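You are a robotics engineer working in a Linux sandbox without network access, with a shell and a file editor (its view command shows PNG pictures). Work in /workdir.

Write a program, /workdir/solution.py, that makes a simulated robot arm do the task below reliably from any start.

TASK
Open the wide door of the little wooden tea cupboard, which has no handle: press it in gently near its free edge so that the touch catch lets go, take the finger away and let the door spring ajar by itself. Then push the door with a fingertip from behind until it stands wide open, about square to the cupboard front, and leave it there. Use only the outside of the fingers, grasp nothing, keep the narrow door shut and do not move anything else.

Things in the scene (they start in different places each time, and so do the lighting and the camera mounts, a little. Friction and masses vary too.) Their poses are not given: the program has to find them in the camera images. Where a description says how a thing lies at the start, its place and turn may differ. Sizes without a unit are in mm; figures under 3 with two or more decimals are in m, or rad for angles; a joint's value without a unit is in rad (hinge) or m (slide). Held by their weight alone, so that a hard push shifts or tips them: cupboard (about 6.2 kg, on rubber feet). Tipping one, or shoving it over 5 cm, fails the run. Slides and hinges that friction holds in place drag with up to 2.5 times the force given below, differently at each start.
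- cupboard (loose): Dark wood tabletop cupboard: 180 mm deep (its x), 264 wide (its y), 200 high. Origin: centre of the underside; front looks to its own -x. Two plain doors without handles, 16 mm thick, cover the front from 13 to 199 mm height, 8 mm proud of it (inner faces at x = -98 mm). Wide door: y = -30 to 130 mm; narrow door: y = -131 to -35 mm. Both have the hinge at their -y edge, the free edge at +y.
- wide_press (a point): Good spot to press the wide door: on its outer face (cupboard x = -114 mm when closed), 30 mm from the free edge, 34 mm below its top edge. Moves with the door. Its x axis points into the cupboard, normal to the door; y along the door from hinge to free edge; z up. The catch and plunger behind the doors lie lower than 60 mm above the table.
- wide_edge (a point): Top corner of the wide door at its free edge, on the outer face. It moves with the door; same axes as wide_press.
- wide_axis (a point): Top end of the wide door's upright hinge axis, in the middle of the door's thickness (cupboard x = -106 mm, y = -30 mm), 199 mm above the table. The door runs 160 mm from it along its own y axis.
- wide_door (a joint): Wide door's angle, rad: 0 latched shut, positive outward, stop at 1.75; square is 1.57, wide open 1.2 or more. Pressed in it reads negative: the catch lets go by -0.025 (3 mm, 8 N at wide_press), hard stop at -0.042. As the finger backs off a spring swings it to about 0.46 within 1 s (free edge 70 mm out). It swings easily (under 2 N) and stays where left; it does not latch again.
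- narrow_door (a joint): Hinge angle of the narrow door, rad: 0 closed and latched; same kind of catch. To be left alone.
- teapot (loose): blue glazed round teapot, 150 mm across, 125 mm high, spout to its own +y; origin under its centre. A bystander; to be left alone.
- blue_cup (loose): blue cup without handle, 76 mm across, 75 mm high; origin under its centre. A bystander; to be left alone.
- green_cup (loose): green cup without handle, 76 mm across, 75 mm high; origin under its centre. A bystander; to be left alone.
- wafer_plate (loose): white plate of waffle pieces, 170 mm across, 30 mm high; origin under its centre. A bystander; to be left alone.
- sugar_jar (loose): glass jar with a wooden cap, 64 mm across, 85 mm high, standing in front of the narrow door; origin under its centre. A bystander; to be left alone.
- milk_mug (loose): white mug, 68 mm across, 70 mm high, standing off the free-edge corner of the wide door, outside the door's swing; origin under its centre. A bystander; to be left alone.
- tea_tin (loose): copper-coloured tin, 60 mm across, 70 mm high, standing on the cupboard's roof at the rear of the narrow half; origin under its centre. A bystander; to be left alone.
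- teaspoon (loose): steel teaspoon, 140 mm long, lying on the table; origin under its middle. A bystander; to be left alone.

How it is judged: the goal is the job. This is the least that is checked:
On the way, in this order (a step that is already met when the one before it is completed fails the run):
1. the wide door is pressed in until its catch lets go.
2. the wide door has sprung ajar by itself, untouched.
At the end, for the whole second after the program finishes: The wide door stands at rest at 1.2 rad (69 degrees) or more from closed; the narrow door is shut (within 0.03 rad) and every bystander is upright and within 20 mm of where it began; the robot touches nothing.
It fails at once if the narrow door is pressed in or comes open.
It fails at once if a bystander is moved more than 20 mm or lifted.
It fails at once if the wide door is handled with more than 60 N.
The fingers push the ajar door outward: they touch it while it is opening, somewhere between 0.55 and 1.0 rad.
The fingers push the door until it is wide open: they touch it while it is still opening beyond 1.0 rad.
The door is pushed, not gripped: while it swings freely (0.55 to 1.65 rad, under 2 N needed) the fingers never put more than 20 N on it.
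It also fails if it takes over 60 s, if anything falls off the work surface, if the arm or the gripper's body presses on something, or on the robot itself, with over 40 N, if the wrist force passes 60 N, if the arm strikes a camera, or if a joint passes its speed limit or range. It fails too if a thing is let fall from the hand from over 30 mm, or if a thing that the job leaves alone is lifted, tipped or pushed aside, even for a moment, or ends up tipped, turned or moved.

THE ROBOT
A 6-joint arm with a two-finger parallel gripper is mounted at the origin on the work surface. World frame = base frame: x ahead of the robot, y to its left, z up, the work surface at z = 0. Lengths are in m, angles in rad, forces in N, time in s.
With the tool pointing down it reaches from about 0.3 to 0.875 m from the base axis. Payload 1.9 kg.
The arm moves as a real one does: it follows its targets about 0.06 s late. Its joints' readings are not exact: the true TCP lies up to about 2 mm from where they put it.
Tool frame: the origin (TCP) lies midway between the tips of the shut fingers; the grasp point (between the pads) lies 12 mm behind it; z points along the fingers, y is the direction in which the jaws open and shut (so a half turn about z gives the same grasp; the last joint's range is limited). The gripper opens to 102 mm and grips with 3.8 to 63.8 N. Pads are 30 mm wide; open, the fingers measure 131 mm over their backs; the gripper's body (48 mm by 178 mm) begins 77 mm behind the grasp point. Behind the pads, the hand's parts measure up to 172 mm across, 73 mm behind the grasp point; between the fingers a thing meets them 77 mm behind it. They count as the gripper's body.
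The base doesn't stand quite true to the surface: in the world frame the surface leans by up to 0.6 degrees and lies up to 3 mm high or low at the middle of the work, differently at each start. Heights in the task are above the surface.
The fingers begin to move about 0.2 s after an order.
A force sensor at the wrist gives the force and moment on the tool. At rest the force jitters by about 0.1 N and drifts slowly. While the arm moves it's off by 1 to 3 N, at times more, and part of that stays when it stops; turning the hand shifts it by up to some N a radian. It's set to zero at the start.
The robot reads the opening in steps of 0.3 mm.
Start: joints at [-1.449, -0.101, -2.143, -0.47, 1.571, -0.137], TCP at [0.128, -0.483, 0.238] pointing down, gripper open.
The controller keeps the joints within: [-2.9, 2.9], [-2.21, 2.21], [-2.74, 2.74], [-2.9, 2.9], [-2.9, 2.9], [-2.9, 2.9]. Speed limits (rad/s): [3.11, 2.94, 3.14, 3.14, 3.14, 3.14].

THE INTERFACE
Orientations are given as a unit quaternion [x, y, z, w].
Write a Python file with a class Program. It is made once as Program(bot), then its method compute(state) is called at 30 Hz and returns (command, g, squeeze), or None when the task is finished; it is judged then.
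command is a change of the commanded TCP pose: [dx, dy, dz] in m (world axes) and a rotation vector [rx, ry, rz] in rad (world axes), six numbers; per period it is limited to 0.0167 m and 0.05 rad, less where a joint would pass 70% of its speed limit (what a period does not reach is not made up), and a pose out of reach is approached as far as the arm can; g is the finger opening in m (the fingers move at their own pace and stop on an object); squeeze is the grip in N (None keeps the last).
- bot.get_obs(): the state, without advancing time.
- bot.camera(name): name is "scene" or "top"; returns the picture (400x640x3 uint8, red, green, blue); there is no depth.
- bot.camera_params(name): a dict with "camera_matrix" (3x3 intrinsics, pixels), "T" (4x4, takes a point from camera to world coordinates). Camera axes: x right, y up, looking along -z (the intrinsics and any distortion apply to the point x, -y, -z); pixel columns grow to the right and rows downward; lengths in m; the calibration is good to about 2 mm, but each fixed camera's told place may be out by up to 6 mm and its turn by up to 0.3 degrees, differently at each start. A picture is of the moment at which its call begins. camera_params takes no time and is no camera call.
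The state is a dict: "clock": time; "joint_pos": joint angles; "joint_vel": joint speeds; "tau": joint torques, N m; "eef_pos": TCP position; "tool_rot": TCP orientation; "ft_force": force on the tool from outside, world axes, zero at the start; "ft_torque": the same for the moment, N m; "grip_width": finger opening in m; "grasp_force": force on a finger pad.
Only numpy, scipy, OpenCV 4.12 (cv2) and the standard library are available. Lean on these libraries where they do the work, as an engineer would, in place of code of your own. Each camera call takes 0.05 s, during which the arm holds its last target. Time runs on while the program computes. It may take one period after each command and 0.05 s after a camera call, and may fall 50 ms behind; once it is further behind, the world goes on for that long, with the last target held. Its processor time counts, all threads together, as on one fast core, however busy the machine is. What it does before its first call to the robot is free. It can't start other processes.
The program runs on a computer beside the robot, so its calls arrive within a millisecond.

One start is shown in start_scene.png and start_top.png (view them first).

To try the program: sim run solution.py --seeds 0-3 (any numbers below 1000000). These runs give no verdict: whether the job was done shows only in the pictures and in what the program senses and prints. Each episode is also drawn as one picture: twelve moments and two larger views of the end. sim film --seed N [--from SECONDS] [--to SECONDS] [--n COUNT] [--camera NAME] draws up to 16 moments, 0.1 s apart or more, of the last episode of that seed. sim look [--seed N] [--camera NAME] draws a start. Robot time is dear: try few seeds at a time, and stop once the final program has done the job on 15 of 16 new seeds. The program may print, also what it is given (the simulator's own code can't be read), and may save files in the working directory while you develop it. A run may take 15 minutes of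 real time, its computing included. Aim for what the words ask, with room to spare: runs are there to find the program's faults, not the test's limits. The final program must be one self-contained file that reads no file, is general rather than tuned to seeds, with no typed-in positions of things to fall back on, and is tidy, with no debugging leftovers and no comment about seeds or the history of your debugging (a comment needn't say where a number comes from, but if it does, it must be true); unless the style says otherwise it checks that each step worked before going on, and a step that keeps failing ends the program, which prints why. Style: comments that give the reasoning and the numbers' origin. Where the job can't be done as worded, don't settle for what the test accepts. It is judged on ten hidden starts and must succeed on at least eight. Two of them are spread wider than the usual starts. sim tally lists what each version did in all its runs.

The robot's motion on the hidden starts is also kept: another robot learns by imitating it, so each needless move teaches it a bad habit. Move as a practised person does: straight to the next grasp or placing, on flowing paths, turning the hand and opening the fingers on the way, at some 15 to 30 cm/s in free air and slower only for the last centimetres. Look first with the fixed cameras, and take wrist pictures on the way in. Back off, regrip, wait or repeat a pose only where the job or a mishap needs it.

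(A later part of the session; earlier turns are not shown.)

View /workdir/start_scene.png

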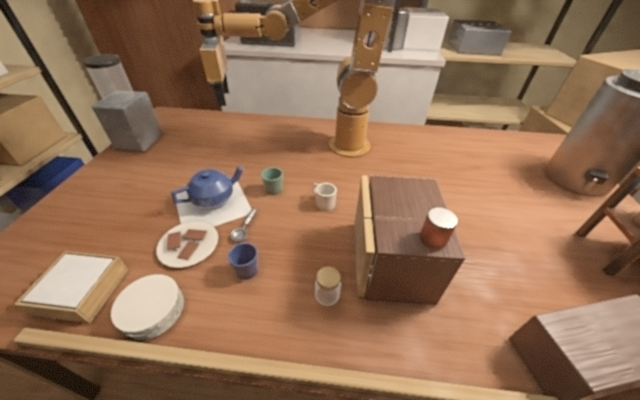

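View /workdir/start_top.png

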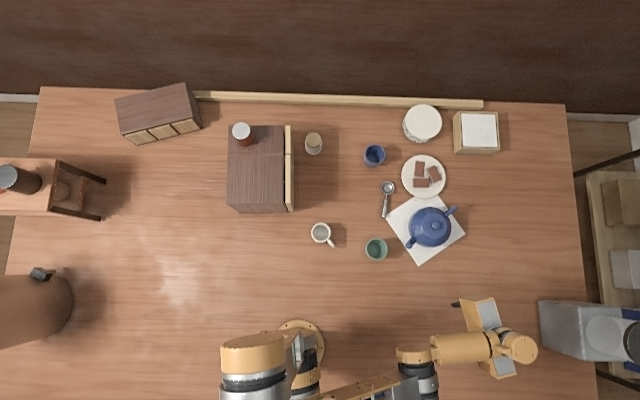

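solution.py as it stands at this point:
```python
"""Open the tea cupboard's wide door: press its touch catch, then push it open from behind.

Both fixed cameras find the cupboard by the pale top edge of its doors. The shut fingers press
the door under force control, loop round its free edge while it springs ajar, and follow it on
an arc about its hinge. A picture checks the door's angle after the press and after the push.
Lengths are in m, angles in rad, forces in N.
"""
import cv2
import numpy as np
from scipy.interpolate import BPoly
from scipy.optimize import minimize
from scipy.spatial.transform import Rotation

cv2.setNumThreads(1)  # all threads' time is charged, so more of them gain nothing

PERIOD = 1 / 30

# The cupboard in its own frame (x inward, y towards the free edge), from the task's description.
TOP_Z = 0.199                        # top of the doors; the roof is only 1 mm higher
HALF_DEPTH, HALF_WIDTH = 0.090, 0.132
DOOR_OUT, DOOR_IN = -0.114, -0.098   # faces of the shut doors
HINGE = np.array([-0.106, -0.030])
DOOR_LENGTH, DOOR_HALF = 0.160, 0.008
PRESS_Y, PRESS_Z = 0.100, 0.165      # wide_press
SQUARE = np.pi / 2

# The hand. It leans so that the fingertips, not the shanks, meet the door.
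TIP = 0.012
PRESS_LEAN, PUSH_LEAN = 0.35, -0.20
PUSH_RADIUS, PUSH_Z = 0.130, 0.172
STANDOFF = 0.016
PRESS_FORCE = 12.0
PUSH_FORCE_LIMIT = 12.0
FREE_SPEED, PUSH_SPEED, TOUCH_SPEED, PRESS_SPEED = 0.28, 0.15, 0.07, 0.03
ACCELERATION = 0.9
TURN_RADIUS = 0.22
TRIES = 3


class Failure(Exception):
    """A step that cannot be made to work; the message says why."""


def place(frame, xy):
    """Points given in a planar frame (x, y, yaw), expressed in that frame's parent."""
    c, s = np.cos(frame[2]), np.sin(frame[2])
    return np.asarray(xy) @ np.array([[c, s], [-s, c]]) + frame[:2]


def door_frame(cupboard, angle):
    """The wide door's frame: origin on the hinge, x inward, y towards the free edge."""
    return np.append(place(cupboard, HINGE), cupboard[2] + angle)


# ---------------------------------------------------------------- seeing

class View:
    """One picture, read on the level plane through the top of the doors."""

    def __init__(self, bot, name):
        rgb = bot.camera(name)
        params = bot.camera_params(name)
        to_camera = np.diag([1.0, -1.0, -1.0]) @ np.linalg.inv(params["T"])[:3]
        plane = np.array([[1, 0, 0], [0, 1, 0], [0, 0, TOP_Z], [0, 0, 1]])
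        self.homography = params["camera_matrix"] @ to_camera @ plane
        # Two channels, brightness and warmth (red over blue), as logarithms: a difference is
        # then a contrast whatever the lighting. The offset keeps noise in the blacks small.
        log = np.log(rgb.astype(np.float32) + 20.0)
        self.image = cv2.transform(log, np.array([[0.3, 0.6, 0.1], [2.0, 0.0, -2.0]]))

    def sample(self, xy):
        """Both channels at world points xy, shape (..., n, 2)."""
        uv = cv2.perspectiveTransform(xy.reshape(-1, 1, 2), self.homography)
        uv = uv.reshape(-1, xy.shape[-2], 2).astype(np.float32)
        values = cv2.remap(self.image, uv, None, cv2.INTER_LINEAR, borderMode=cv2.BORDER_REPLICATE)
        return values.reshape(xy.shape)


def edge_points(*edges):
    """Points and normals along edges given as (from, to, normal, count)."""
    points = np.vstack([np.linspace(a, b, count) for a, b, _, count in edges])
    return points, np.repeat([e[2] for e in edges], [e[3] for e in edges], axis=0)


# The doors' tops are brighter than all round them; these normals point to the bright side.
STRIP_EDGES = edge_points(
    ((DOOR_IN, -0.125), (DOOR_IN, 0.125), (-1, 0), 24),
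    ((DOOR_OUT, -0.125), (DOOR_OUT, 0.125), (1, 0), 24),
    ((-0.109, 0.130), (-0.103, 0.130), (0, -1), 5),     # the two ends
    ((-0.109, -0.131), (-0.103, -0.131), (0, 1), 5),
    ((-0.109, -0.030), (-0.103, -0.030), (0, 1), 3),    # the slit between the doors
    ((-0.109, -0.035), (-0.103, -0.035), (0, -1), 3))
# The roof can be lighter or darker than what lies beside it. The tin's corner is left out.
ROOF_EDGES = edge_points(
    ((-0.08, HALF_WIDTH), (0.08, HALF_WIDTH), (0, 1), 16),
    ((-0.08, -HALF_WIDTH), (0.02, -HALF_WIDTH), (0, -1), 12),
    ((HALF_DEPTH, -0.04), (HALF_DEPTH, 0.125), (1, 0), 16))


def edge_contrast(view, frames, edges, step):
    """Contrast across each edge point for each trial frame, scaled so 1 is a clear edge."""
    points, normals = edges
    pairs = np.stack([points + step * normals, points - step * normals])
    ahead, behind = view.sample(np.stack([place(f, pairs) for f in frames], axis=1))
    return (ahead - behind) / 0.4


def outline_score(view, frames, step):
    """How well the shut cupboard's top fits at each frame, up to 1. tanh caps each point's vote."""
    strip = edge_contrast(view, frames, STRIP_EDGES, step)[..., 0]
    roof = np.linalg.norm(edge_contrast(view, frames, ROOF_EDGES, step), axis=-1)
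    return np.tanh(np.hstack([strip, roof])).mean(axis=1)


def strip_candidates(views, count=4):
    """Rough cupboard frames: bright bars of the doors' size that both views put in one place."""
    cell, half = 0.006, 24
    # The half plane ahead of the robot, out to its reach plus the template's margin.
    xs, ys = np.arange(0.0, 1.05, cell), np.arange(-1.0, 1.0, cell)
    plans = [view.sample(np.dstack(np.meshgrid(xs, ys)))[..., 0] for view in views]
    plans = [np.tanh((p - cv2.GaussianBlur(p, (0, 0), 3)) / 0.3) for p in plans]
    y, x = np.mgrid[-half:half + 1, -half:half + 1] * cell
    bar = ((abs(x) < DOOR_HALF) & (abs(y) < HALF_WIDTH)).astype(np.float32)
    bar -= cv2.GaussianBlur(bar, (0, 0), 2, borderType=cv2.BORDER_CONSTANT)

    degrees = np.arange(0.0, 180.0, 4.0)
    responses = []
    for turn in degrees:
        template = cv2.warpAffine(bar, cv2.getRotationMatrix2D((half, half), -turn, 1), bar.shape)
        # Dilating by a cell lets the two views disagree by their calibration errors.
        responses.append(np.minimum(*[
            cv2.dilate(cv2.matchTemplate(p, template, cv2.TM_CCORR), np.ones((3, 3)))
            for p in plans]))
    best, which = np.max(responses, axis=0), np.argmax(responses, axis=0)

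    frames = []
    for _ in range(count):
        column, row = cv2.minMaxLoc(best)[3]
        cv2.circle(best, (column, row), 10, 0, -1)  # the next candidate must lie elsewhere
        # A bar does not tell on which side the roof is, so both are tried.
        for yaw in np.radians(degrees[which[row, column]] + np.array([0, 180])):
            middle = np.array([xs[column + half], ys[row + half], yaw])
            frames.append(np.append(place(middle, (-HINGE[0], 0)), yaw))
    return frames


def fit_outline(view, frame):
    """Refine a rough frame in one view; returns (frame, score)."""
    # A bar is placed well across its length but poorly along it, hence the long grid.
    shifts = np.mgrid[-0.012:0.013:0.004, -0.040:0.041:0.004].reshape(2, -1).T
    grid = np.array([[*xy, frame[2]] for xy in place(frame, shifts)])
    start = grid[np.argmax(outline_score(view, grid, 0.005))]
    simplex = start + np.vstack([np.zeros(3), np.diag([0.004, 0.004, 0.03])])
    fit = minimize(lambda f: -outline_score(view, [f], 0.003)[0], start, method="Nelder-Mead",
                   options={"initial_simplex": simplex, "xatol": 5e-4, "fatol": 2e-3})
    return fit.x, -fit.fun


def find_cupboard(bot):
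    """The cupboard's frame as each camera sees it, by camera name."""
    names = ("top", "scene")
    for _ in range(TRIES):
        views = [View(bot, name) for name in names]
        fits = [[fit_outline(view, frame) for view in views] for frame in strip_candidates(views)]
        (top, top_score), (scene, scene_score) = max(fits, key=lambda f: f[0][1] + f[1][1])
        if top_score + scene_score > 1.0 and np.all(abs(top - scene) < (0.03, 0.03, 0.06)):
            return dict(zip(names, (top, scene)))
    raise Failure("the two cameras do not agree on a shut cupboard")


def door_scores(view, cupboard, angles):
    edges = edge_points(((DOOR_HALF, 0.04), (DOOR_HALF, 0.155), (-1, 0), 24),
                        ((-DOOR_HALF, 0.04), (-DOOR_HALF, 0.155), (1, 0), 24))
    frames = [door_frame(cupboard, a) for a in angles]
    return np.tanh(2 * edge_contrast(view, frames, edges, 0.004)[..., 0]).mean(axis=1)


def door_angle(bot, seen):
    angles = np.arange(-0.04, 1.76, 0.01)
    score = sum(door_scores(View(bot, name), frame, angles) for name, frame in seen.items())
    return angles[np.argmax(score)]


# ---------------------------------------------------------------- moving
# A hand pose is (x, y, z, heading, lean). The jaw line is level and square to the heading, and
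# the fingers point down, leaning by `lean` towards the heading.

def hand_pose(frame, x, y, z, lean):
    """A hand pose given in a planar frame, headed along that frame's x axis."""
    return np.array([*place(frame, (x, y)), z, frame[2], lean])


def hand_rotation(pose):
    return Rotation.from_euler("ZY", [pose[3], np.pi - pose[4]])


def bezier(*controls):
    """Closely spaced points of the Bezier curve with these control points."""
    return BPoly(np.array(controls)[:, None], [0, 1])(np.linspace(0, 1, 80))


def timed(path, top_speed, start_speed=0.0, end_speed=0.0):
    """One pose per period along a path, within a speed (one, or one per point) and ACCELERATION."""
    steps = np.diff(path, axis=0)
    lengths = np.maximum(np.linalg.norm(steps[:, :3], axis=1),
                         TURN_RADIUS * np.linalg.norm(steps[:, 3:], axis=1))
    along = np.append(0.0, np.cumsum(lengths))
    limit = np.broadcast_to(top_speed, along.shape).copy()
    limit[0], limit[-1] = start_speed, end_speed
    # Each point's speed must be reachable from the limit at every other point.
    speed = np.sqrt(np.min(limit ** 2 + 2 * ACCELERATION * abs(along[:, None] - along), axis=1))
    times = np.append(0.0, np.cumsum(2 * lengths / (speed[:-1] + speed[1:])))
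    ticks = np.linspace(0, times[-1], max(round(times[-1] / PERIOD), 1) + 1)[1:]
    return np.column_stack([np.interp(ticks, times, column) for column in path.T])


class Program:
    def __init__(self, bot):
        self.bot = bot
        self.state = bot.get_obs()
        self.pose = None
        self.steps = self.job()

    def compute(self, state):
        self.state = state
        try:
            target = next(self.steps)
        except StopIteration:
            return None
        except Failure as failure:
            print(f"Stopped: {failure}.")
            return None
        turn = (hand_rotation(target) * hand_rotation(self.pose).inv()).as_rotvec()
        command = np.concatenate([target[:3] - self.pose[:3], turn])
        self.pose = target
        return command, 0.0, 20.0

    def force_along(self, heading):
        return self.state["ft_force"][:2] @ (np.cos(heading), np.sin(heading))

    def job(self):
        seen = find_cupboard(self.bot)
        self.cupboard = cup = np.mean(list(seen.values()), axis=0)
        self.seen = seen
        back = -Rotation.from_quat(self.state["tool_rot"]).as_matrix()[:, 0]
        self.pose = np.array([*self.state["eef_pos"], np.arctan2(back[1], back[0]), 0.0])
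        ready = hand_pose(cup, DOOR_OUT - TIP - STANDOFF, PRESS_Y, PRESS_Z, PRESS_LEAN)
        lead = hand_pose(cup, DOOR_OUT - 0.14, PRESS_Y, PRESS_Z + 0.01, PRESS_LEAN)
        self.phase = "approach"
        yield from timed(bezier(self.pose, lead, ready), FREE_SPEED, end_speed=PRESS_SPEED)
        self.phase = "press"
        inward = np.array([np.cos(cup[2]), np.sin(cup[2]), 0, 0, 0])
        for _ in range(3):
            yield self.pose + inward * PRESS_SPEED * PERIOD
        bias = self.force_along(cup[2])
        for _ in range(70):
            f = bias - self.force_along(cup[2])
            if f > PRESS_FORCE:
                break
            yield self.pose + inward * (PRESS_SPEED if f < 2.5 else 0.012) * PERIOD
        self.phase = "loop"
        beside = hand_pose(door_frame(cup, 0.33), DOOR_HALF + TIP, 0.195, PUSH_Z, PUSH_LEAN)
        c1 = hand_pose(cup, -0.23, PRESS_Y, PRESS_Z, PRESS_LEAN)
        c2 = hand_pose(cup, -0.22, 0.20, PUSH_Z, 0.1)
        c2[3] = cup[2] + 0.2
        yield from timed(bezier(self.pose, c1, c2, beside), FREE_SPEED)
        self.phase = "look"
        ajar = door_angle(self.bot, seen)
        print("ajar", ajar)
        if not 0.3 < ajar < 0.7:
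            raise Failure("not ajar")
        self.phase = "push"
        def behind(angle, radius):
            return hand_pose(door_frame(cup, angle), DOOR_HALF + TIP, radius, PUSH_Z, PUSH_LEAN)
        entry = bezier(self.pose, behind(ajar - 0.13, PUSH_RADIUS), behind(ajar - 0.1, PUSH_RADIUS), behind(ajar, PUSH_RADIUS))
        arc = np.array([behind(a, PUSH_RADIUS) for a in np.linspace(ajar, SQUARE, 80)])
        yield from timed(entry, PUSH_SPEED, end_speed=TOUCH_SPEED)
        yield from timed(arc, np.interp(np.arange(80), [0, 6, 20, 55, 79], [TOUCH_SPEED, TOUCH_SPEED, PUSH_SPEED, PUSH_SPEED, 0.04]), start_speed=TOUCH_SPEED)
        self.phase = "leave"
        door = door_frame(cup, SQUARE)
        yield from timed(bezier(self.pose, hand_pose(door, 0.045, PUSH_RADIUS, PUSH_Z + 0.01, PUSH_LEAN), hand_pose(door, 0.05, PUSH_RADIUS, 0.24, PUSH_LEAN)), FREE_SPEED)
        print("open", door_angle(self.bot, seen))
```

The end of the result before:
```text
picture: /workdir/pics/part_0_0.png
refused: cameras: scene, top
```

```bash
cd /workdir; sim film --seed 0 --from 3.8 --to 4.9 --n 12 --camera scene; python3 -c "
import cv2,glob
print(glob.glob('pics/part*'))
im=cv2.imread(sorted(glob.glob('pics/part*'))[-1]);print(im.shape)"
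```

```text
picture: /workdir/pics/part_1_0.png
['pics/part_0_0.png', 'pics/part_1_0.png']
(675, 1200, 3)
```

```bash
cd /workdir; python3 -c "
import cv2,numpy as np,pickle
im=cv2.imread('pics/part_1_0.png')
t=[cv2.resize(im[r*225+40:r*225+150,c*300+135:c*300+235],None,fx=4,fy=4,interpolation=cv2.INTER_CUBIC) for r in range(3) for c in range(4)]
cv2.imwrite('pics/z.png',np.vstack([np.hstack(t[i:i+4]) for i in (0,4,8)]))
L=pickle.load(open('data/r000.pkl','rb'))
t=[cv2.resize(p[2][40:280,220:460],None,fx=3,fy=3,interpolation=cv2.INTER_CUBIC) for p in L['pics'][2:6]]
cv2.imwrite('pics/m.png',np.vstack([np.hstack(t[:2]),np.hstack(t[2:])])[...,::-1])
"
```

View /workdir/pics/z.png

View /workdir/pics/m.png

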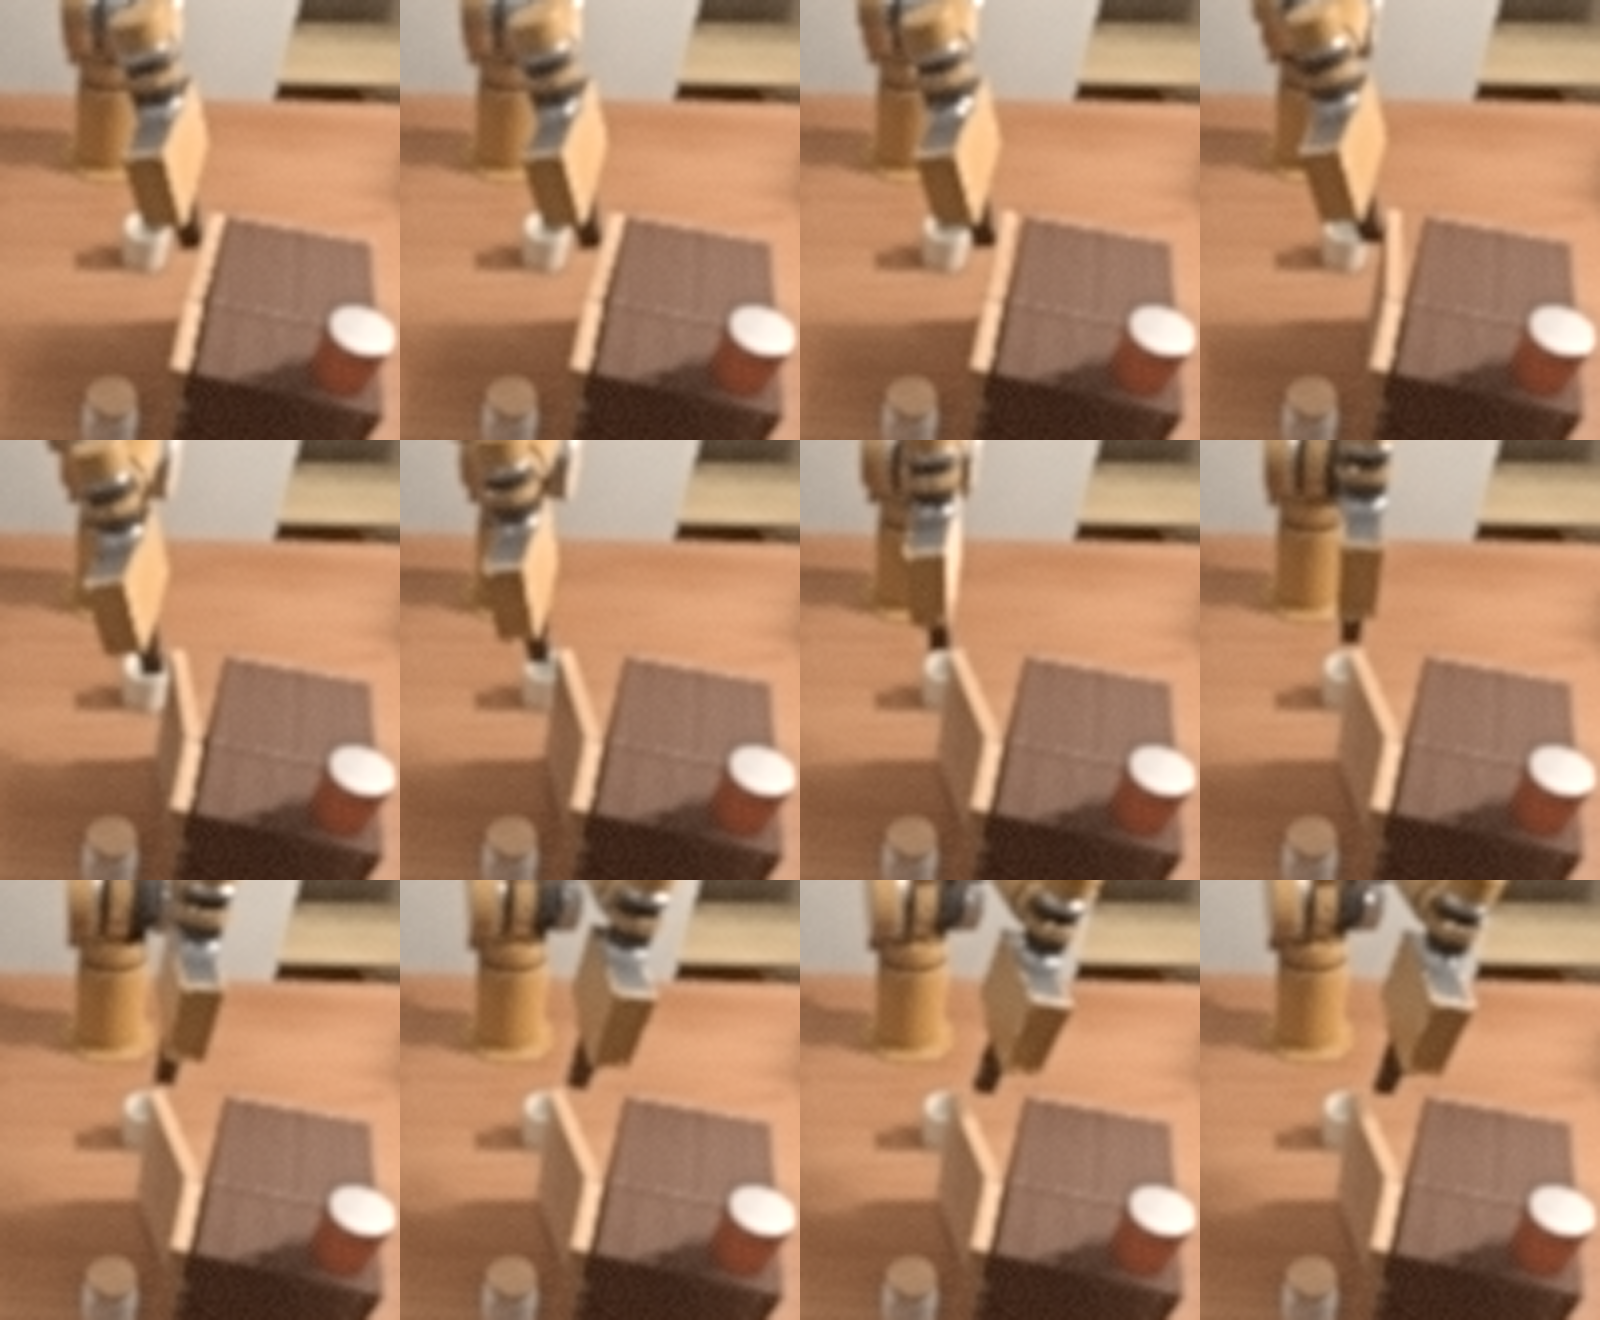

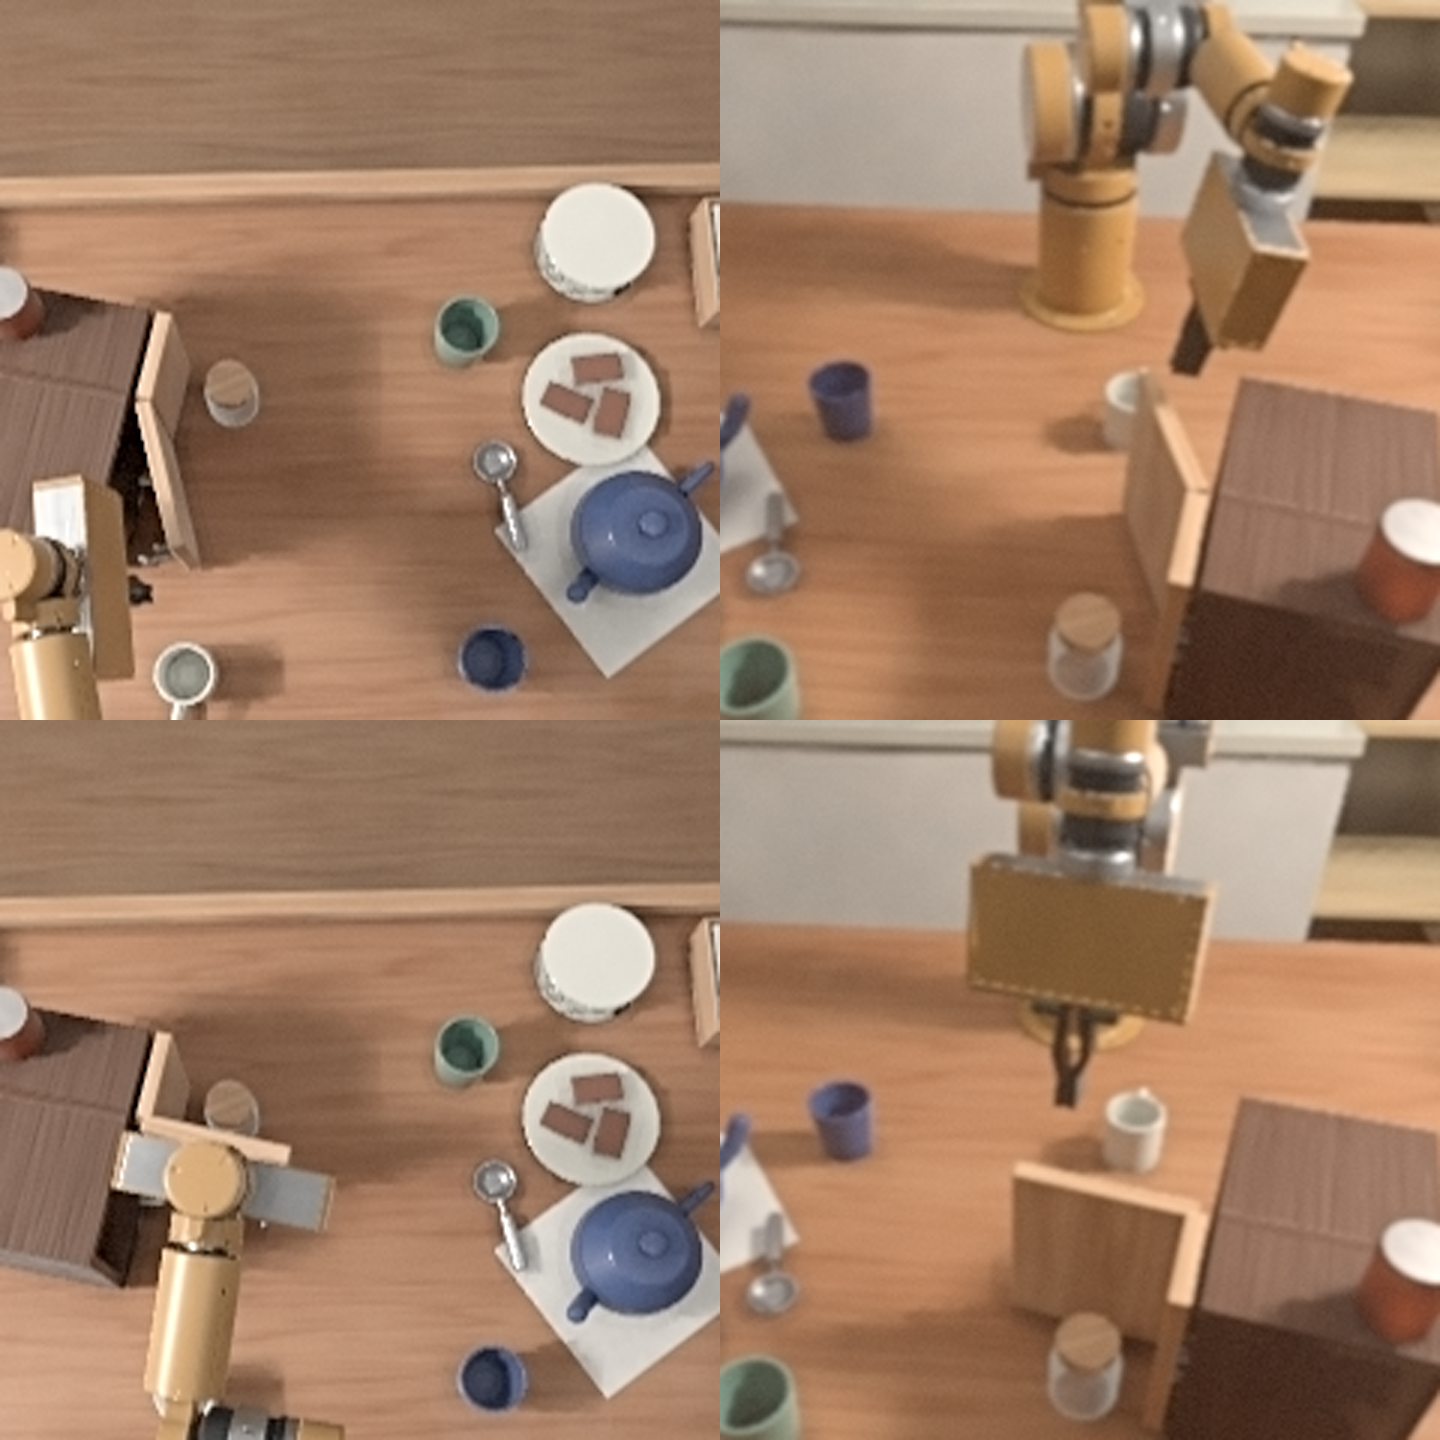

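```bash
cd /workdir; cat > dev/jar.py <<'E'
import sys,pickle,glob; sys.path.insert(0,'.')
import solution as S, numpy as np, cv2
class B:
    def __init__(s,d): s.d=d
    def camera(s,n): return s.d[n][0]
    def camera_params(s,n): return s.d[n][1]
T=[];rad=[]
for f in sorted(glob.glob('data/s*.pkl')):
    d=pickle.load(open(f,'rb')); S.TOP_Z=.199; seen=S.find_cupboard(B(d)); c=seen['top']
    rad.append(min(np.linalg.norm(S.place(c,[[-.2,.15],[-.16,.172]]),axis=1)))
    S.TOP_Z=.085; v=S.View(B(d),'top')
    g=np.dstack(np.meshgrid(np.arange(-.33,-.08,.001),np.arange(-.2,.05,.001)))
    uv=cv2.perspectiveTransform(S.place(c,g),v.homography).astype(np.float32)
    im=cv2.remap(d['top'][0],uv,None,cv2.INTER_CUBIC)
    for a,col in((1.57,(0,255,0)),(1.75,(255,0,0))):
        p=(S.place(S.door_frame(np.zeros(3),a),[[-.008,0],[-.008,.16]])-[-.33,-.2])*1000
        cv2.line(im,tuple(p[0].astype(int)),tuple(p[1].astype(int)),col,1)
    T.append(im)
cv2.imwrite('pics/m.png',np.vstack([np.hstack(T[i:i+6]) for i in range(0,24,6)])[...,::-1]); print(np.round(rad,3))
L=pickle.load(open('data/r000.pkl','rb'))
for r in L['rows'][::12]: print(r[0],np.round(np.hypot(*r[1]['eef_pos'][:2]),3),np.round(r[1]['joint_pos'],2))
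E
python3 dev/jar.py
```

View /workdir/pics/m.png

```text
[0.391 0.425 0.412 0.385 0.391 0.405 0.449 0.412 0.433 0.453 0.428 0.377
 0.398 0.4   0.47  0.38  0.394 0.386 0.396 0.392 0.38  0.411 0.399 0.378]
approach 0.5 [-1.45 -0.1  -2.14 -0.47  1.57 -0.14]
approach 0.466 [-1.38 -0.18 -2.21 -0.42  1.57 -0.02]
approach 0.405 [-1.2  -0.34 -2.32 -0.31  1.6   0.26]
approach 0.368 [-0.99 -0.44 -2.4  -0.24  1.66  0.56]
approach 0.361 [-0.75 -0.46 -2.45 -0.27  1.75  0.88]
approach 0.386 [-0.49 -0.39 -2.49 -0.44  1.85  1.22]
approach 0.432 [-0.24 -0.21 -2.5  -0.72  1.91  1.55]
press 0.456 [-0.13 -0.11 -2.48 -0.84  1.92  1.69]
press 0.461 [-0.1  -0.09 -2.48 -0.86  1.92  1.71]
loop 0.463 [-0.09 -0.09 -2.47 -0.87  1.91  1.73]
loop 0.419 [-0.21 -0.24 -2.52 -0.7   1.86  1.55]
loop 0.382 [ 0.1  -0.36 -2.55 -0.61  1.46  1.62]
push 0.412 [ 0.19 -0.23 -2.46 -0.65  1.37  1.67]
push 0.46 [ 0.15 -0.07 -2.36 -0.73  1.37  1.53]
push 0.458 [ 0.11 -0.08 -2.4  -0.79  1.38  1.34]
push 0.462 [ 0.04 -0.07 -2.43 -0.89  1.4   1.06]
push 0.478 [-0.05 -0.03 -2.44 -0.99  1.44  0.69]
push 0.502 [-0.12  0.04 -2.4  -1.05  1.5   0.36]
push 0.521 [-0.16  0.09 -2.35 -1.07  1.54  0.16]
leave 0.531 [-0.17  0.12 -2.33 -1.07  1.56  0.07]
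leave 0.505 [-0.17 -0.09 -2.35 -0.89  1.56  0.07]
```

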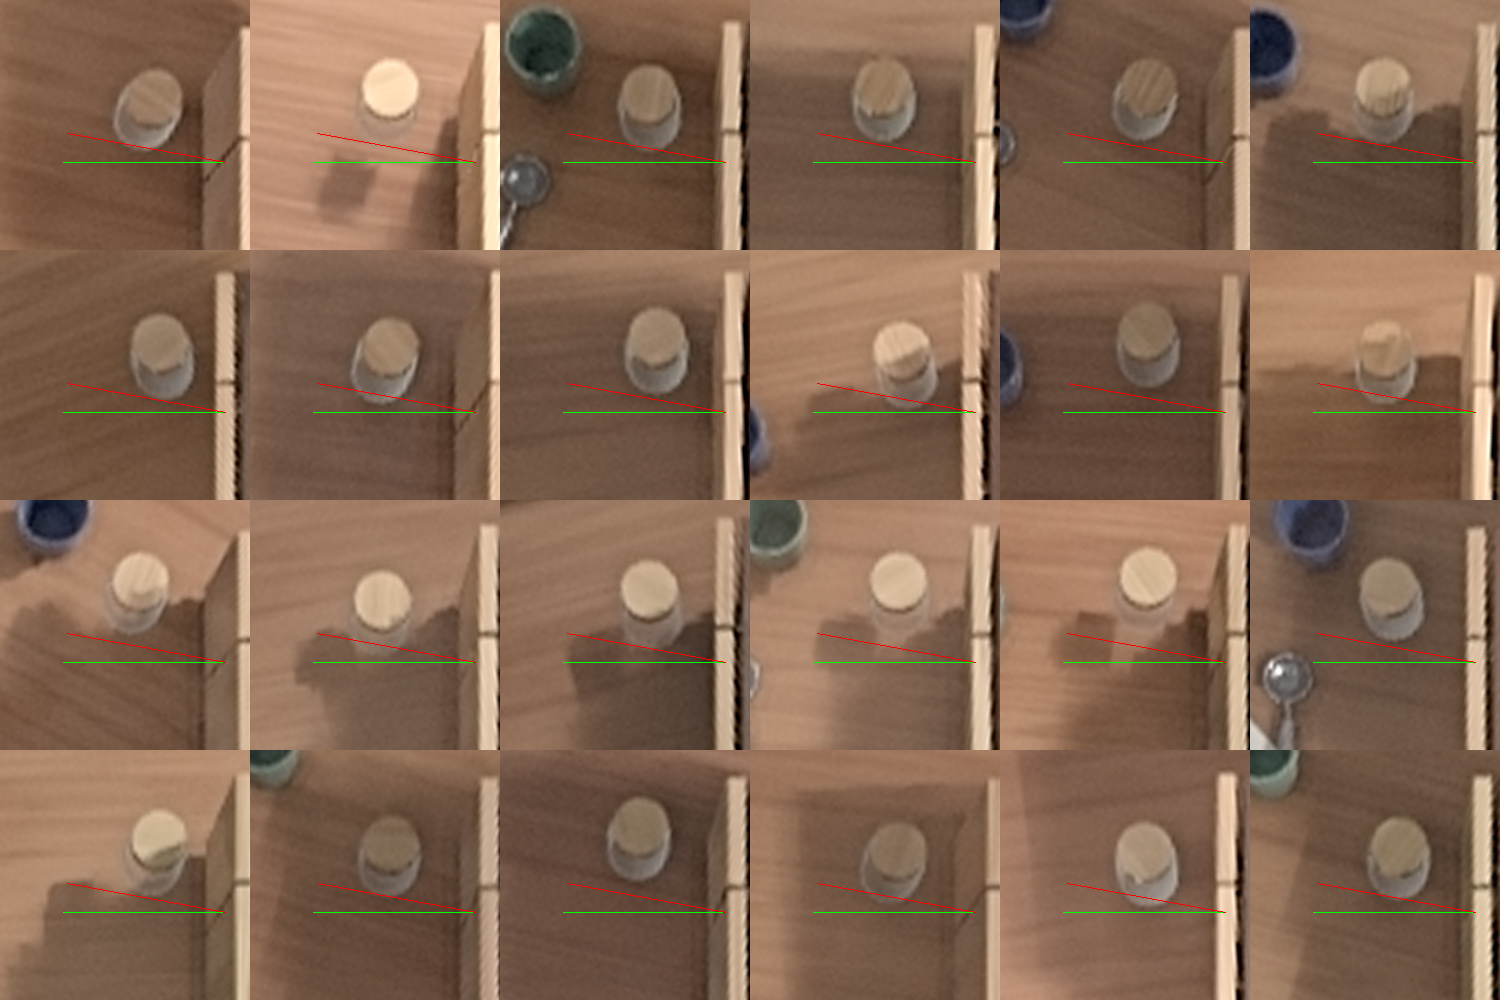

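```bash
cd /workdir; python3 - <<'E'
s=open('solution.py').read()
a=s.index("# The hand. It leans"); b=s.index("class Failure")
s=s[:a]+'''# The hand leans its tips towards the door, so that they meet it and the shanks do not.
PRESS_LEAN, PUSH_LEAN = 0.35, -0.20
TIP = 0.014           # TCP to the touching corner: half a 30 mm pad, foreshortened by the lean

# Pressing.
STANDOFF = 0.015      # the slow stretch before and beyond where the cameras put the door
TOUCH_FORCE = 3.0     # above the sensor's noise at a creep, well under the catch's 8 N
PRESS_DEPTH = 0.0042  # between the catch letting go (3 mm) and its hard stop (5.5 mm)
PRESS_FORCE = 15.0    # ends a press early; tipping the 6.2 kg cupboard takes about twice this
CREEP_SPEED, PRESS_SPEED = 0.03, 0.015

# Pushing.
PUSH_RADIUS, PUSH_Z = 0.130, 0.172   # 30 mm in from the free edge, 27 mm below the top
CLEAR_Z = TOP_Z + 0.035              # tips above the door
PASS_RADIUS = DOOR_LENGTH + 0.038    # half the shut fingers (15 mm), camera error and a margin
AJAR = 0.46                          # where the spring leaves the door
LEAST_AJAR = 0.33                    # the narrowest opening that the 30 mm pads enter safely
WIDE_OPEN = 1.40                     # "about square"; the task's least is 1.2

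FREE_SPEED, PUSH_SPEED, MEET_SPEED = 0.30, 0.14, 0.07   # m/s
ACCELERATION, RELEASE_ACCELERATION = 0.9, 2.5           # m/s^2
TURN_RATE = 1.2       # rad/s, inside the controller's 1.5 so that no command is clipped
BUMP_FORCE = 12.0     # a rise that no free move causes, yet under the 20 N allowed on the door
PATH_POINTS = 150
TRIES = 3


'''+s[b:]
a=s.index("def door_scores"); b=s.index("# ---------------------------------------------------------------- moving")
s=s[:a]+'''def door_angle(bot, seen):
    """The wide door's angle: where its bright top edge lies about the hinge.

    Each picture is read against the cupboard as that same camera saw it, which cancels the
    camera's calibration error. The scene camera goes first because the hand stays behind the
    door in its view; more pictures are taken only while the door does not stand out.
    """
    angles = np.arange(-0.04, 1.76, 0.01)
    total = np.zeros(len(angles))
    for name in ("scene", "top") * TRIES:
        frames = [door_frame(seen[name], angle) for angle in angles]
        contrast = edge_contrast(View(bot, name), frames, DOOR_EDGES, 0.004)[..., 0]
        # A bar needs both its edges; one alone may be the roof's rim or a shadow.
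        total += np.tanh(2 * contrast).reshape(len(angles), 2, -1).mean(axis=2).min(axis=1)
        angle = angles[np.argmax(total)]
        if total.max() > max(total[abs(angles - angle) > 0.15].max(), 0.0) + 0.2:
            return angle
    raise Failure("the wide door cannot be made out in the pictures")


'''+s[b:]
s=s.replace('''    ((HALF_DEPTH, -0.04), (HALF_DEPTH, 0.125), (1, 0), 16))
''','''    ((HALF_DEPTH, -0.04), (HALF_DEPTH, 0.125), (1, 0), 16))
# The two long edges of the wide door's top, in the door's frame.
DOOR_EDGES = edge_points(
    ((DOOR_HALF, 0.04), (DOOR_HALF, 0.155), (-1, 0), 24),
    ((-DOOR_HALF, 0.04), (-DOOR_HALF, 0.155), (1, 0), 24))
''')
s=s.replace('''        if top_score + scene_score > 1.0 and''','''        # True fits scored 1.2 or more together, and the views then differed by under 20 mm.
        if top_score + scene_score > 1.0 and''')
a=s.index("def bezier")
s=s[:a]+'''def bezier(*controls):
    """Closely spaced points of the Bezier curve with these control points."""
    return BPoly(np.array(controls)[:, None], [0, 1])(np.linspace(0, 1, PATH_POINTS))


def timed(path, top_speed, end_speed=0.0, acceleration=ACCELERATION):
    """One pose per period along a path, from rest. top_speed is a number or one per point."""
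    along = np.append(0.0, np.cumsum(np.linalg.norm(np.diff(path[:, :3], axis=0), axis=1)))
    slope = np.gradient(path, along, axis=0)
    turning = np.linalg.norm(slope[:, 3:], axis=1) + 1e-6
    curvature = np.linalg.norm(np.gradient(slope[:, :3], along, axis=0), axis=1) + 1e-6
    limit = np.minimum(top_speed, np.minimum(TURN_RATE / turning, np.sqrt(ACCELERATION / curvature)))
    limit[0], limit[-1] = 0.0, end_speed
    # The speed at a point must be attainable from the limit at every other point: speeding up
    # from those behind it, braking for those ahead.
    gap = along[:, None] - along
    speed = np.sqrt(np.min(limit ** 2 + 2 * np.maximum(acceleration * gap, -ACCELERATION * gap), axis=1))
    times = np.append(0.0, np.cumsum(2 * np.diff(along) / (speed[:-1] + speed[1:])))
    ticks = np.linspace(0, times[-1], int(np.ceil(times[-1] / PERIOD)) + 1)[1:]
    return make_interp_spline(times, path, k=1)(ticks)


class Program:
    """The job is a generator of hand poses, one per period; compute() turns them into commands."""

    def __init__(self, bot):
        self.bot = bot
        self.state = bot.get_obs()
        self.seen = None       # the cupboard's frame by camera
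        self.cupboard = None   # its best known frame, for moving
        self.pose = None       # the commanded hand pose
        self.steps = self.job()

    def compute(self, state):
        self.state = state
        try:
            target = next(self.steps)
        except StopIteration:
            return None
        except Failure as failure:
            print(f"Stopped: {failure}.")
            return None
        turn = (hand_rotation(target) * hand_rotation(self.pose).inv()).as_rotvec()
        command = np.concatenate([target[:3] - self.pose[:3], turn])
        self.pose = target
        return command, 0.0, 20.0  # the fingers shut on the way in and stay shut, as one finger

    def job(self):
        self.seen = find_cupboard(self.bot)
        self.cupboard = np.mean(list(self.seen.values()), axis=0)
        # The hand starts pointing down. It is the same after a half turn, so of its two
        # headings take the one nearer the cupboard's.
        x_axis = Rotation.from_quat(self.state["tool_rot"]).as_matrix()[:, 0]
        heading = np.arctan2(x_axis[1], x_axis[0])
        heading += np.pi * round((self.cupboard[2] - heading) / np.pi)
        self.pose = np.array([*self.state["eef_pos"], heading, 0.0])

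        for _ in range(TRIES):
            yield from self.approach()
            yield from self.press()
            yield from self.loop_round_edge()
            angle = door_angle(self.bot, self.seen)
            if angle > 0.1:  # a latched door reads 0
                break
        else:
            raise Failure(f"the catch did not let go in {TRIES} presses")

        for _ in range(TRIES):
            if angle < LEAST_AJAR:
                raise Failure(f"the door stands at {angle:.2f} rad, too little to get behind it")
            yield from self.push(angle)
            yield from self.lift_off()
            angle = door_angle(self.bot, self.seen)
            if angle >= WIDE_OPEN:
                print(f"The wide door stands open at {angle:.2f} rad.")
                return
        raise Failure(f"the door stands at only {angle:.2f} rad after {TRIES} pushes")

    def before_door(self, gap, y=PRESS_Y):
        """The pressing pose with the tips `gap` in front of the shut door."""
        return hand_pose(self.cupboard, DOOR_OUT - TIP - gap, y, PRESS_Z, PRESS_LEAN)

    def behind_door(self, angle, radius=PUSH_RADIUS, z=PUSH_Z):
        """The pushing pose with the tips on the inner face of a door standing at `angle`."""
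        return hand_pose(door_frame(self.cupboard, angle), DOOR_HALF + TIP, radius, z, PUSH_LEAN)

    def follow(self, poses, doing):
        """Run through the poses; on a bump, go back the last 0.4 s of the way and give up."""
        limit = np.linalg.norm(self.state["ft_force"]) + BUMP_FORCE
        for i, pose in enumerate(poses):
            if np.linalg.norm(self.state["ft_force"]) > limit:
                yield from poses[:i][::-1][:12]
                raise Failure(f"the hand met something while {doing}")
            yield pose

    def approach(self):
        """One curve that ends square to the door, already at creeping speed.

        It never dips below PRESS_Z, 40 mm above the tallest thing on the way (the teapot).
        """
        path = bezier(self.pose, self.before_door(0.13), self.before_door(STANDOFF))
        yield from self.follow(timed(path, FREE_SPEED, CREEP_SPEED), "going to the door")

    def press(self):
        """Creep up to the door, then press it PRESS_DEPTH in from where it was felt."""
        inward = np.array([np.cos(self.cupboard[2]), np.sin(self.cupboard[2]), 0.0])
        step = np.append(inward, (0.0, 0.0)) * PERIOD
        face = self.before_door(0.0)[:3] @ inward

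        # Moving and turning shift the force reading, so zero it over the first 5 mm of the creep.
        readings = []
        for _ in range(5):
            yield self.pose + CREEP_SPEED * step
            readings.append(self.state["ft_force"] @ inward)
        zero = np.median(readings)

        touch = None
        while True:
            force = zero - self.state["ft_force"] @ inward
            depth = self.state["eef_pos"] @ inward - face
            if force < TOUCH_FORCE:
                touch = None  # a blip of noise does not count as the door
            elif touch is None:
                touch = depth
            if touch is not None and (depth - touch > PRESS_DEPTH or force > PRESS_FORCE):
                break
            if self.pose[:3] @ inward - face > STANDOFF + 2 * PRESS_DEPTH:
                yield from timed(bezier(self.pose, self.before_door(STANDOFF)), MEET_SPEED)
                raise Failure("no door was felt where the cameras saw it")
            yield self.pose + (CREEP_SPEED if touch is None else PRESS_SPEED) * step
        # Touch places the front better than the cameras do, which helps in the gap behind the door.
        self.cupboard[:2] += touch * inward[:2]

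    def loop_round_edge(self):
        """Draw straight back out of the door's swing, then round its free edge to the opening.

        The door springs out 70 mm in about 0.3 s, so the start is brisk to leave it free.
        """
        wide = hand_pose(door_frame(self.cupboard, AJAR), -0.030, PASS_RADIUS + 0.035, PUSH_Z, 0.0)
        path = bezier(self.pose, self.before_door(0.085), self.before_door(0.125), wide,
                      self.behind_door(AJAR - 0.12, PASS_RADIUS - 0.010))
        yield from self.follow(timed(path, FREE_SPEED, MEET_SPEED, RELEASE_ACCELERATION),
                               "going round the door")

    def push(self, angle):
        """Enter behind the door, meet it softly and follow it round its hinge until square."""
        # 0.12 rad is 15 mm short of the door, and mid-gap when the door is ajar. The tips would
        # graze the carcass at about 0.22 rad, so a narrower gap is shared equally.
        inside = max(angle - 0.12, (angle + 0.22) / 2)
        if self.pose[2] > TOP_Z:  # a repeated push starts from above the door
            path = bezier(self.pose, self.behind_door(inside, z=CLEAR_Z))
            yield from self.follow(timed(path, FREE_SPEED), "going back over the door")
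        entry = bezier(self.pose, self.behind_door(inside, PUSH_RADIUS + 0.010),
                       self.behind_door(inside), self.behind_door(angle))
        angles = np.linspace(angle, SQUARE, PATH_POINTS)[1:]
        arc = [self.behind_door(a) for a in angles]
        # Slow where the tips meet the door and again at the end, so that it is never flung ahead.
        left = (SQUARE - angles) / (SQUARE - angle)
        speed = np.append(np.interp(np.linspace(0, 1, PATH_POINTS), [0.5, 0.9], [PUSH_SPEED, MEET_SPEED]),
                          np.interp(left, [0.0, 0.2, 0.8, 0.95], [MEET_SPEED, PUSH_SPEED, PUSH_SPEED, MEET_SPEED]))
        yield from self.follow(timed(np.vstack([entry, arc]), speed), "pushing the door")

    def lift_off(self):
        """Leave the door's face first and rise after, so that the tips do not drag on it."""
        door = door_frame(self.cupboard, SQUARE)
        away = [hand_pose(door, DOOR_HALF + TIP + 0.030, PUSH_RADIUS, z, PUSH_LEAN)
                for z in (PUSH_Z, CLEAR_Z)]
        yield from self.follow(timed(bezier(self.pose, *away), FREE_SPEED), "leaving the door")
'''
s=s.replace("import BPoly","import BPoly, make_interp_spline").replace("def before_door(self, gap, y=PRESS_Y)","def before_door(self, gap)").replace("TIP - gap, y, PRESS_Z","TIP - gap, PRESS_Y, PRESS_Z")
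open('solution.py','w').write(s)
w=open('dev/wrap.txt').read()
w=w.replace('''while getattr(getattr(g,"gi_yieldfrom",None),"gi_code",None): g=g.gi_yieldfrom; ph=g.gi_code.co_name''','''ph=getattr(getattr(g.gi_yieldfrom,"gi_code",None),"co_name","")[:8]''').replace('getattr(s,"cupboard",np.zeros(3)).copy()','np.array(s.cupboard)')
open('dev/wrap.txt','w').write(w)
E
cat > dev/dry.py <<'E'
import sys; sys.path.insert(0,'.')
import solution as S, numpy as np
P=S.Program.__new__(S.Program); P.cupboard=np.zeros(3); P.state={'ft_force':np.zeros(3)}; P.pose=P.before_door(-.005)
def clr(p,a):
    f=S.place([p[0],p[1],p[3]],np.array([[x,y] for x in np.linspace(-.015,.015,7) for y in np.linspace(-.0145,.0145,7)]))
    f=np.vstack([f,f-np.tan(p[4])*max(.2-p[2],0)*np.array([np.cos(p[3]),np.sin(p[3])])])
    d=S.door_frame(np.zeros(3),a); l=S.place([0,0,-a],f-d[:2])
    box=lambda q,c,h: np.linalg.norm(np.maximum(abs(q-c)-h,0),axis=1).min()*1e3
    return box(l,[0,.08],[.008,.08]),box(f,[0,0],[.09,.132])
for name,g in(('loop',P.loop_round_edge),('push',lambda:P.push(.46)),('lift',P.lift_off)):
    for i,p in enumerate(g()):
        v=np.linalg.norm(p[:3]-P.pose[:3])*30;w=np.linalg.norm(p[3:]-P.pose[3:])*30;P.pose=p
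        if name=='loop' or i%2==0: print(name,i,np.round(p[:3]*1e3),np.round(p[3:],2),'v %.2f w %.2f'%(v,w),'door %.0f box %.0f'%clr(p,.46))
E
python3 dev/dry.py
```

```text
loop 0 [-125.  100.  165.] [0.   0.35] v 0.05 w 0.00 door 2 box 20
loop 1 [-129.  100.  165.] [0.   0.35] v 0.11 w 0.00 door 0 box 24
loop 2 [-135.  100.  165.] [0.   0.35] v 0.20 w 0.00 door 0 box 30
loop 3 [-145.  100.  165.] [0.   0.35] v 0.28 w 0.01 door 0 box 40
loop 4 [-155.  100.  165.] [0.   0.35] v 0.30 w 0.04 door 0 box 50
loop 5 [-164.  101.  165.] [0.   0.35] v 0.30 w 0.08 door 0 box 59
loop 6 [-174.  101.  165.] [0.01 0.34] v 0.30 w 0.14 door 0 box 69
loop 7 [-184.  102.  165.] [0.01 0.34] v 0.30 w 0.24 door 0 box 79
loop 8 [-193.  103.  165.] [0.02 0.33] v 0.28 w 0.35 door 0 box 88
loop 9 [-202.  105.  166.] [0.03 0.32] v 0.25 w 0.47 door 3 box 96
loop 10 [-209.  107.  166.] [0.05 0.31] v 0.22 w 0.60 door 10 box 103
loop 11 [-214.  110.  166.] [0.07 0.29] v 0.19 w 0.72 door 15 box 108
loop 12 [-219.  113.  166.] [0.09 0.27] v 0.16 w 0.82 door 19 box 113
loop 13 [-222.  116.  167.] [0.11 0.25] v 0.13 w 0.89 door 22 box 115
loop 14 [-224.  119.  167.] [0.13 0.23] v 0.12 w 0.95 door 23 box 117
loop 15 [-225.  123.  168.] [0.16 0.21] v 0.11 w 1.01 door 24 box 118
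loop 16 [-225.  126.  168.] [0.18 0.18] v 0.11 w 1.08 door 24 box 118
loop 17 [-224.  130.  168.] [0.21 0.15] v 0.12 w 1.16 door 24 box 116
loop 18 [-222.  134.  169.] [0.23 0.12] v 0.13 w 1.19 door 24 box 114
loop 19 [-219.  138.  169.] [0.26 0.09] v 0.14 w 1.19 door 24 box 111
loop 20 [-215.  142.  170.] [0.28 0.06] v 0.16 w 1.19 door 25 box 107
loop 21 [-210.  145.  170.] [0.3  0.03] v 0.18 w 1.19 door 26 box 102
loop 22 [-204.  148.  171.] [ 0.32 -0.01] v 0.21 w 1.19 door 27 box 95
loop 23 [-197.  151.  171.] [ 0.34 -0.04] v 0.24 w 1.19 door 27 box 87
loop 24 [-188.  153.  171.] [ 0.35 -0.08] v 0.27 w 1.16 door 26 box 78
loop 25 [-179.  155.  172.] [ 0.36 -0.11] v 0.26 w 0.96 door 24 box 69
loop 26 [-172.  156.  172.] [ 0.36 -0.14] v 0.23 w 0.76 door 22 box 61
loop 27 [-165.  156.  172.] [ 0.36 -0.16] v 0.20 w 0.60 door 20 box 54
loop 28 [-159.  156.  172.] [ 0.35 -0.17] v 0.17 w 0.49 door 20 box 49
loop 29 [-155.  155.  172.] [ 0.35 -0.18] v 0.14 w 0.39 door 21 box 44
loop 30 [-151.  155.  172.] [ 0.34 -0.19] v 0.11 w 0.30 door 22 box 40
loop 31 [-148.  155.  172.] [ 0.34 -0.2 ] v 0.09 w 0.22 door 23 box 37
push 0 [-148.  154.  172.] [ 0.34 -0.2 ] v 0.02 w 0.00 door 22 box 37
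push 2 [-146.  150.  172.] [ 0.34 -0.2 ] v 0.07 w 0.00 door 20 box 34
push 4 [-144.  143.  172.] [ 0.34 -0.2 ] v 0.13 w 0.00 door 18 box 30
push 6 [-141.  134.  172.] [ 0.34 -0.2 ] v 0.14 w 0.01 door 17 box 27
push 8 [-138.  126.  172.] [ 0.34 -0.2 ] v 0.14 w 0.03 door 16 box 24
push 10 [-136.  117.  172.] [ 0.35 -0.2 ] v 0.14 w 0.08 door 14 box 21
push 12 [-134.  108.  172.] [ 0.36 -0.2 ] v 0.14 w 0.24 door 12 box 20
push 14 [-135.  101.  172.] [ 0.39 -0.2 ] v 0.09 w 0.44 door 8 box 21
push 16 [-139.   98.  172.] [ 0.42 -0.2 ] v 0.08 w 0.58 door 3 box 25
push 18 [-144.   96.  172.] [ 0.46 -0.2 ] v 0.07 w 0.53 door 0 box 29
push 20 [-148.   95.  172.] [ 0.49 -0.2 ] v 0.07 w 0.52 door 0 box 33
push 22 [-153.   93.  172.] [ 0.53 -0.2 ] v 0.07 w 0.54 door 0 box 37
push 24 [-158.   91.  172.] [ 0.57 -0.2 ] v 0.09 w 0.66 door 0 box 43
push 26 [-164.   88.  172.] [ 0.62 -0.2 ] v 0.11 w 0.82 door 0 box 49
push 28 [-171.   84.  172.] [ 0.69 -0.2 ] v 0.13 w 1.01 door 0 box 56
push 30 [-179.   80.  172.] [ 0.76 -0.2 ] v 0.14 w 1.05 door 0 box 64
push 32 [-187.   74.  172.] [ 0.83 -0.2 ] v 0.14 w 1.05 door 0 box 72
push 34 [-194.   68.  172.] [ 0.9 -0.2] v 0.14 w 1.05 door 2 box 80
push 36 [-200.   62.  172.] [ 0.97 -0.2 ] v 0.14 w 1.05 door 11 box 87
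push 38 [-207.   55.  172.] [ 1.04 -0.2 ] v 0.14 w 1.05 door 19 box 94
push 40 [-212.   48.  172.] [ 1.11 -0.2 ] v 0.14 w 1.05 door 27 box 100
push 42 [-218.   40.  172.] [ 1.18 -0.2 ] v 0.14 w 1.05 door 36 box 106
push 44 [-222.   32.  172.] [ 1.25 -0.2 ] v 0.14 w 1.05 door 44 box 112
push 46 [-226.   24.  172.] [ 1.32 -0.2 ] v 0.14 w 1.05 door 51 box 117
push 48 [-230.   16.  172.] [ 1.38 -0.2 ] v 0.13 w 1.00 door 58 box 122
push 50 [-232.    8.  172.] [ 1.44 -0.2 ] v 0.11 w 0.86 door 65 box 125
push 52 [-234.    2.  172.] [ 1.49 -0.2 ] v 0.10 w 0.73 door 69 box 128
push 54 [-235.   -4.  172.] [ 1.54 -0.2 ] v 0.08 w 0.63 door 74 box 130
push 56 [-236.   -7.  172.] [ 1.57 -0.2 ] v 0.04 w 0.29 door 76 box 131
lift 0 [-236.   -8.  172.] [ 1.57 -0.2 ] v 0.01 w 0.00 door 76 box 131
lift 2 [-236.   -4.  172.] [ 1.57 -0.2 ] v 0.07 w 0.00 door 75 box 131
lift 4 [-236.    3.  175.] [ 1.57 -0.2 ] v 0.12 w 0.00 door 72 box 131
lift 6 [-236.   10.  180.] [ 1.57 -0.2 ] v 0.14 w 0.00 door 69 box 131
lift 8 [-236.   16.  191.] [ 1.57 -0.2 ] v 0.19 w 0.00 door 68 box 132
lift 10 [-236.   20.  205.] [ 1.57 -0.2 ] v 0.23 w 0.00 door 67 box 131
lift 12 [-236.   21.  218.] [ 1.57 -0.2 ] v 0.18 w 0.00 door 66 box 131
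lift 14 [-236.   22.  227.] [ 1.57 -0.2 ] v 0.12 w 0.00 door 66 box 131
lift 16 [-236.   22.  232.] [ 1.57 -0.2 ] v 0.07 w 0.00 door 66 box 132
lift 18 [-236.   22.  234.] [ 1.57 -0.2 ] v 0.02 w 0.00 door 66 box 131
```

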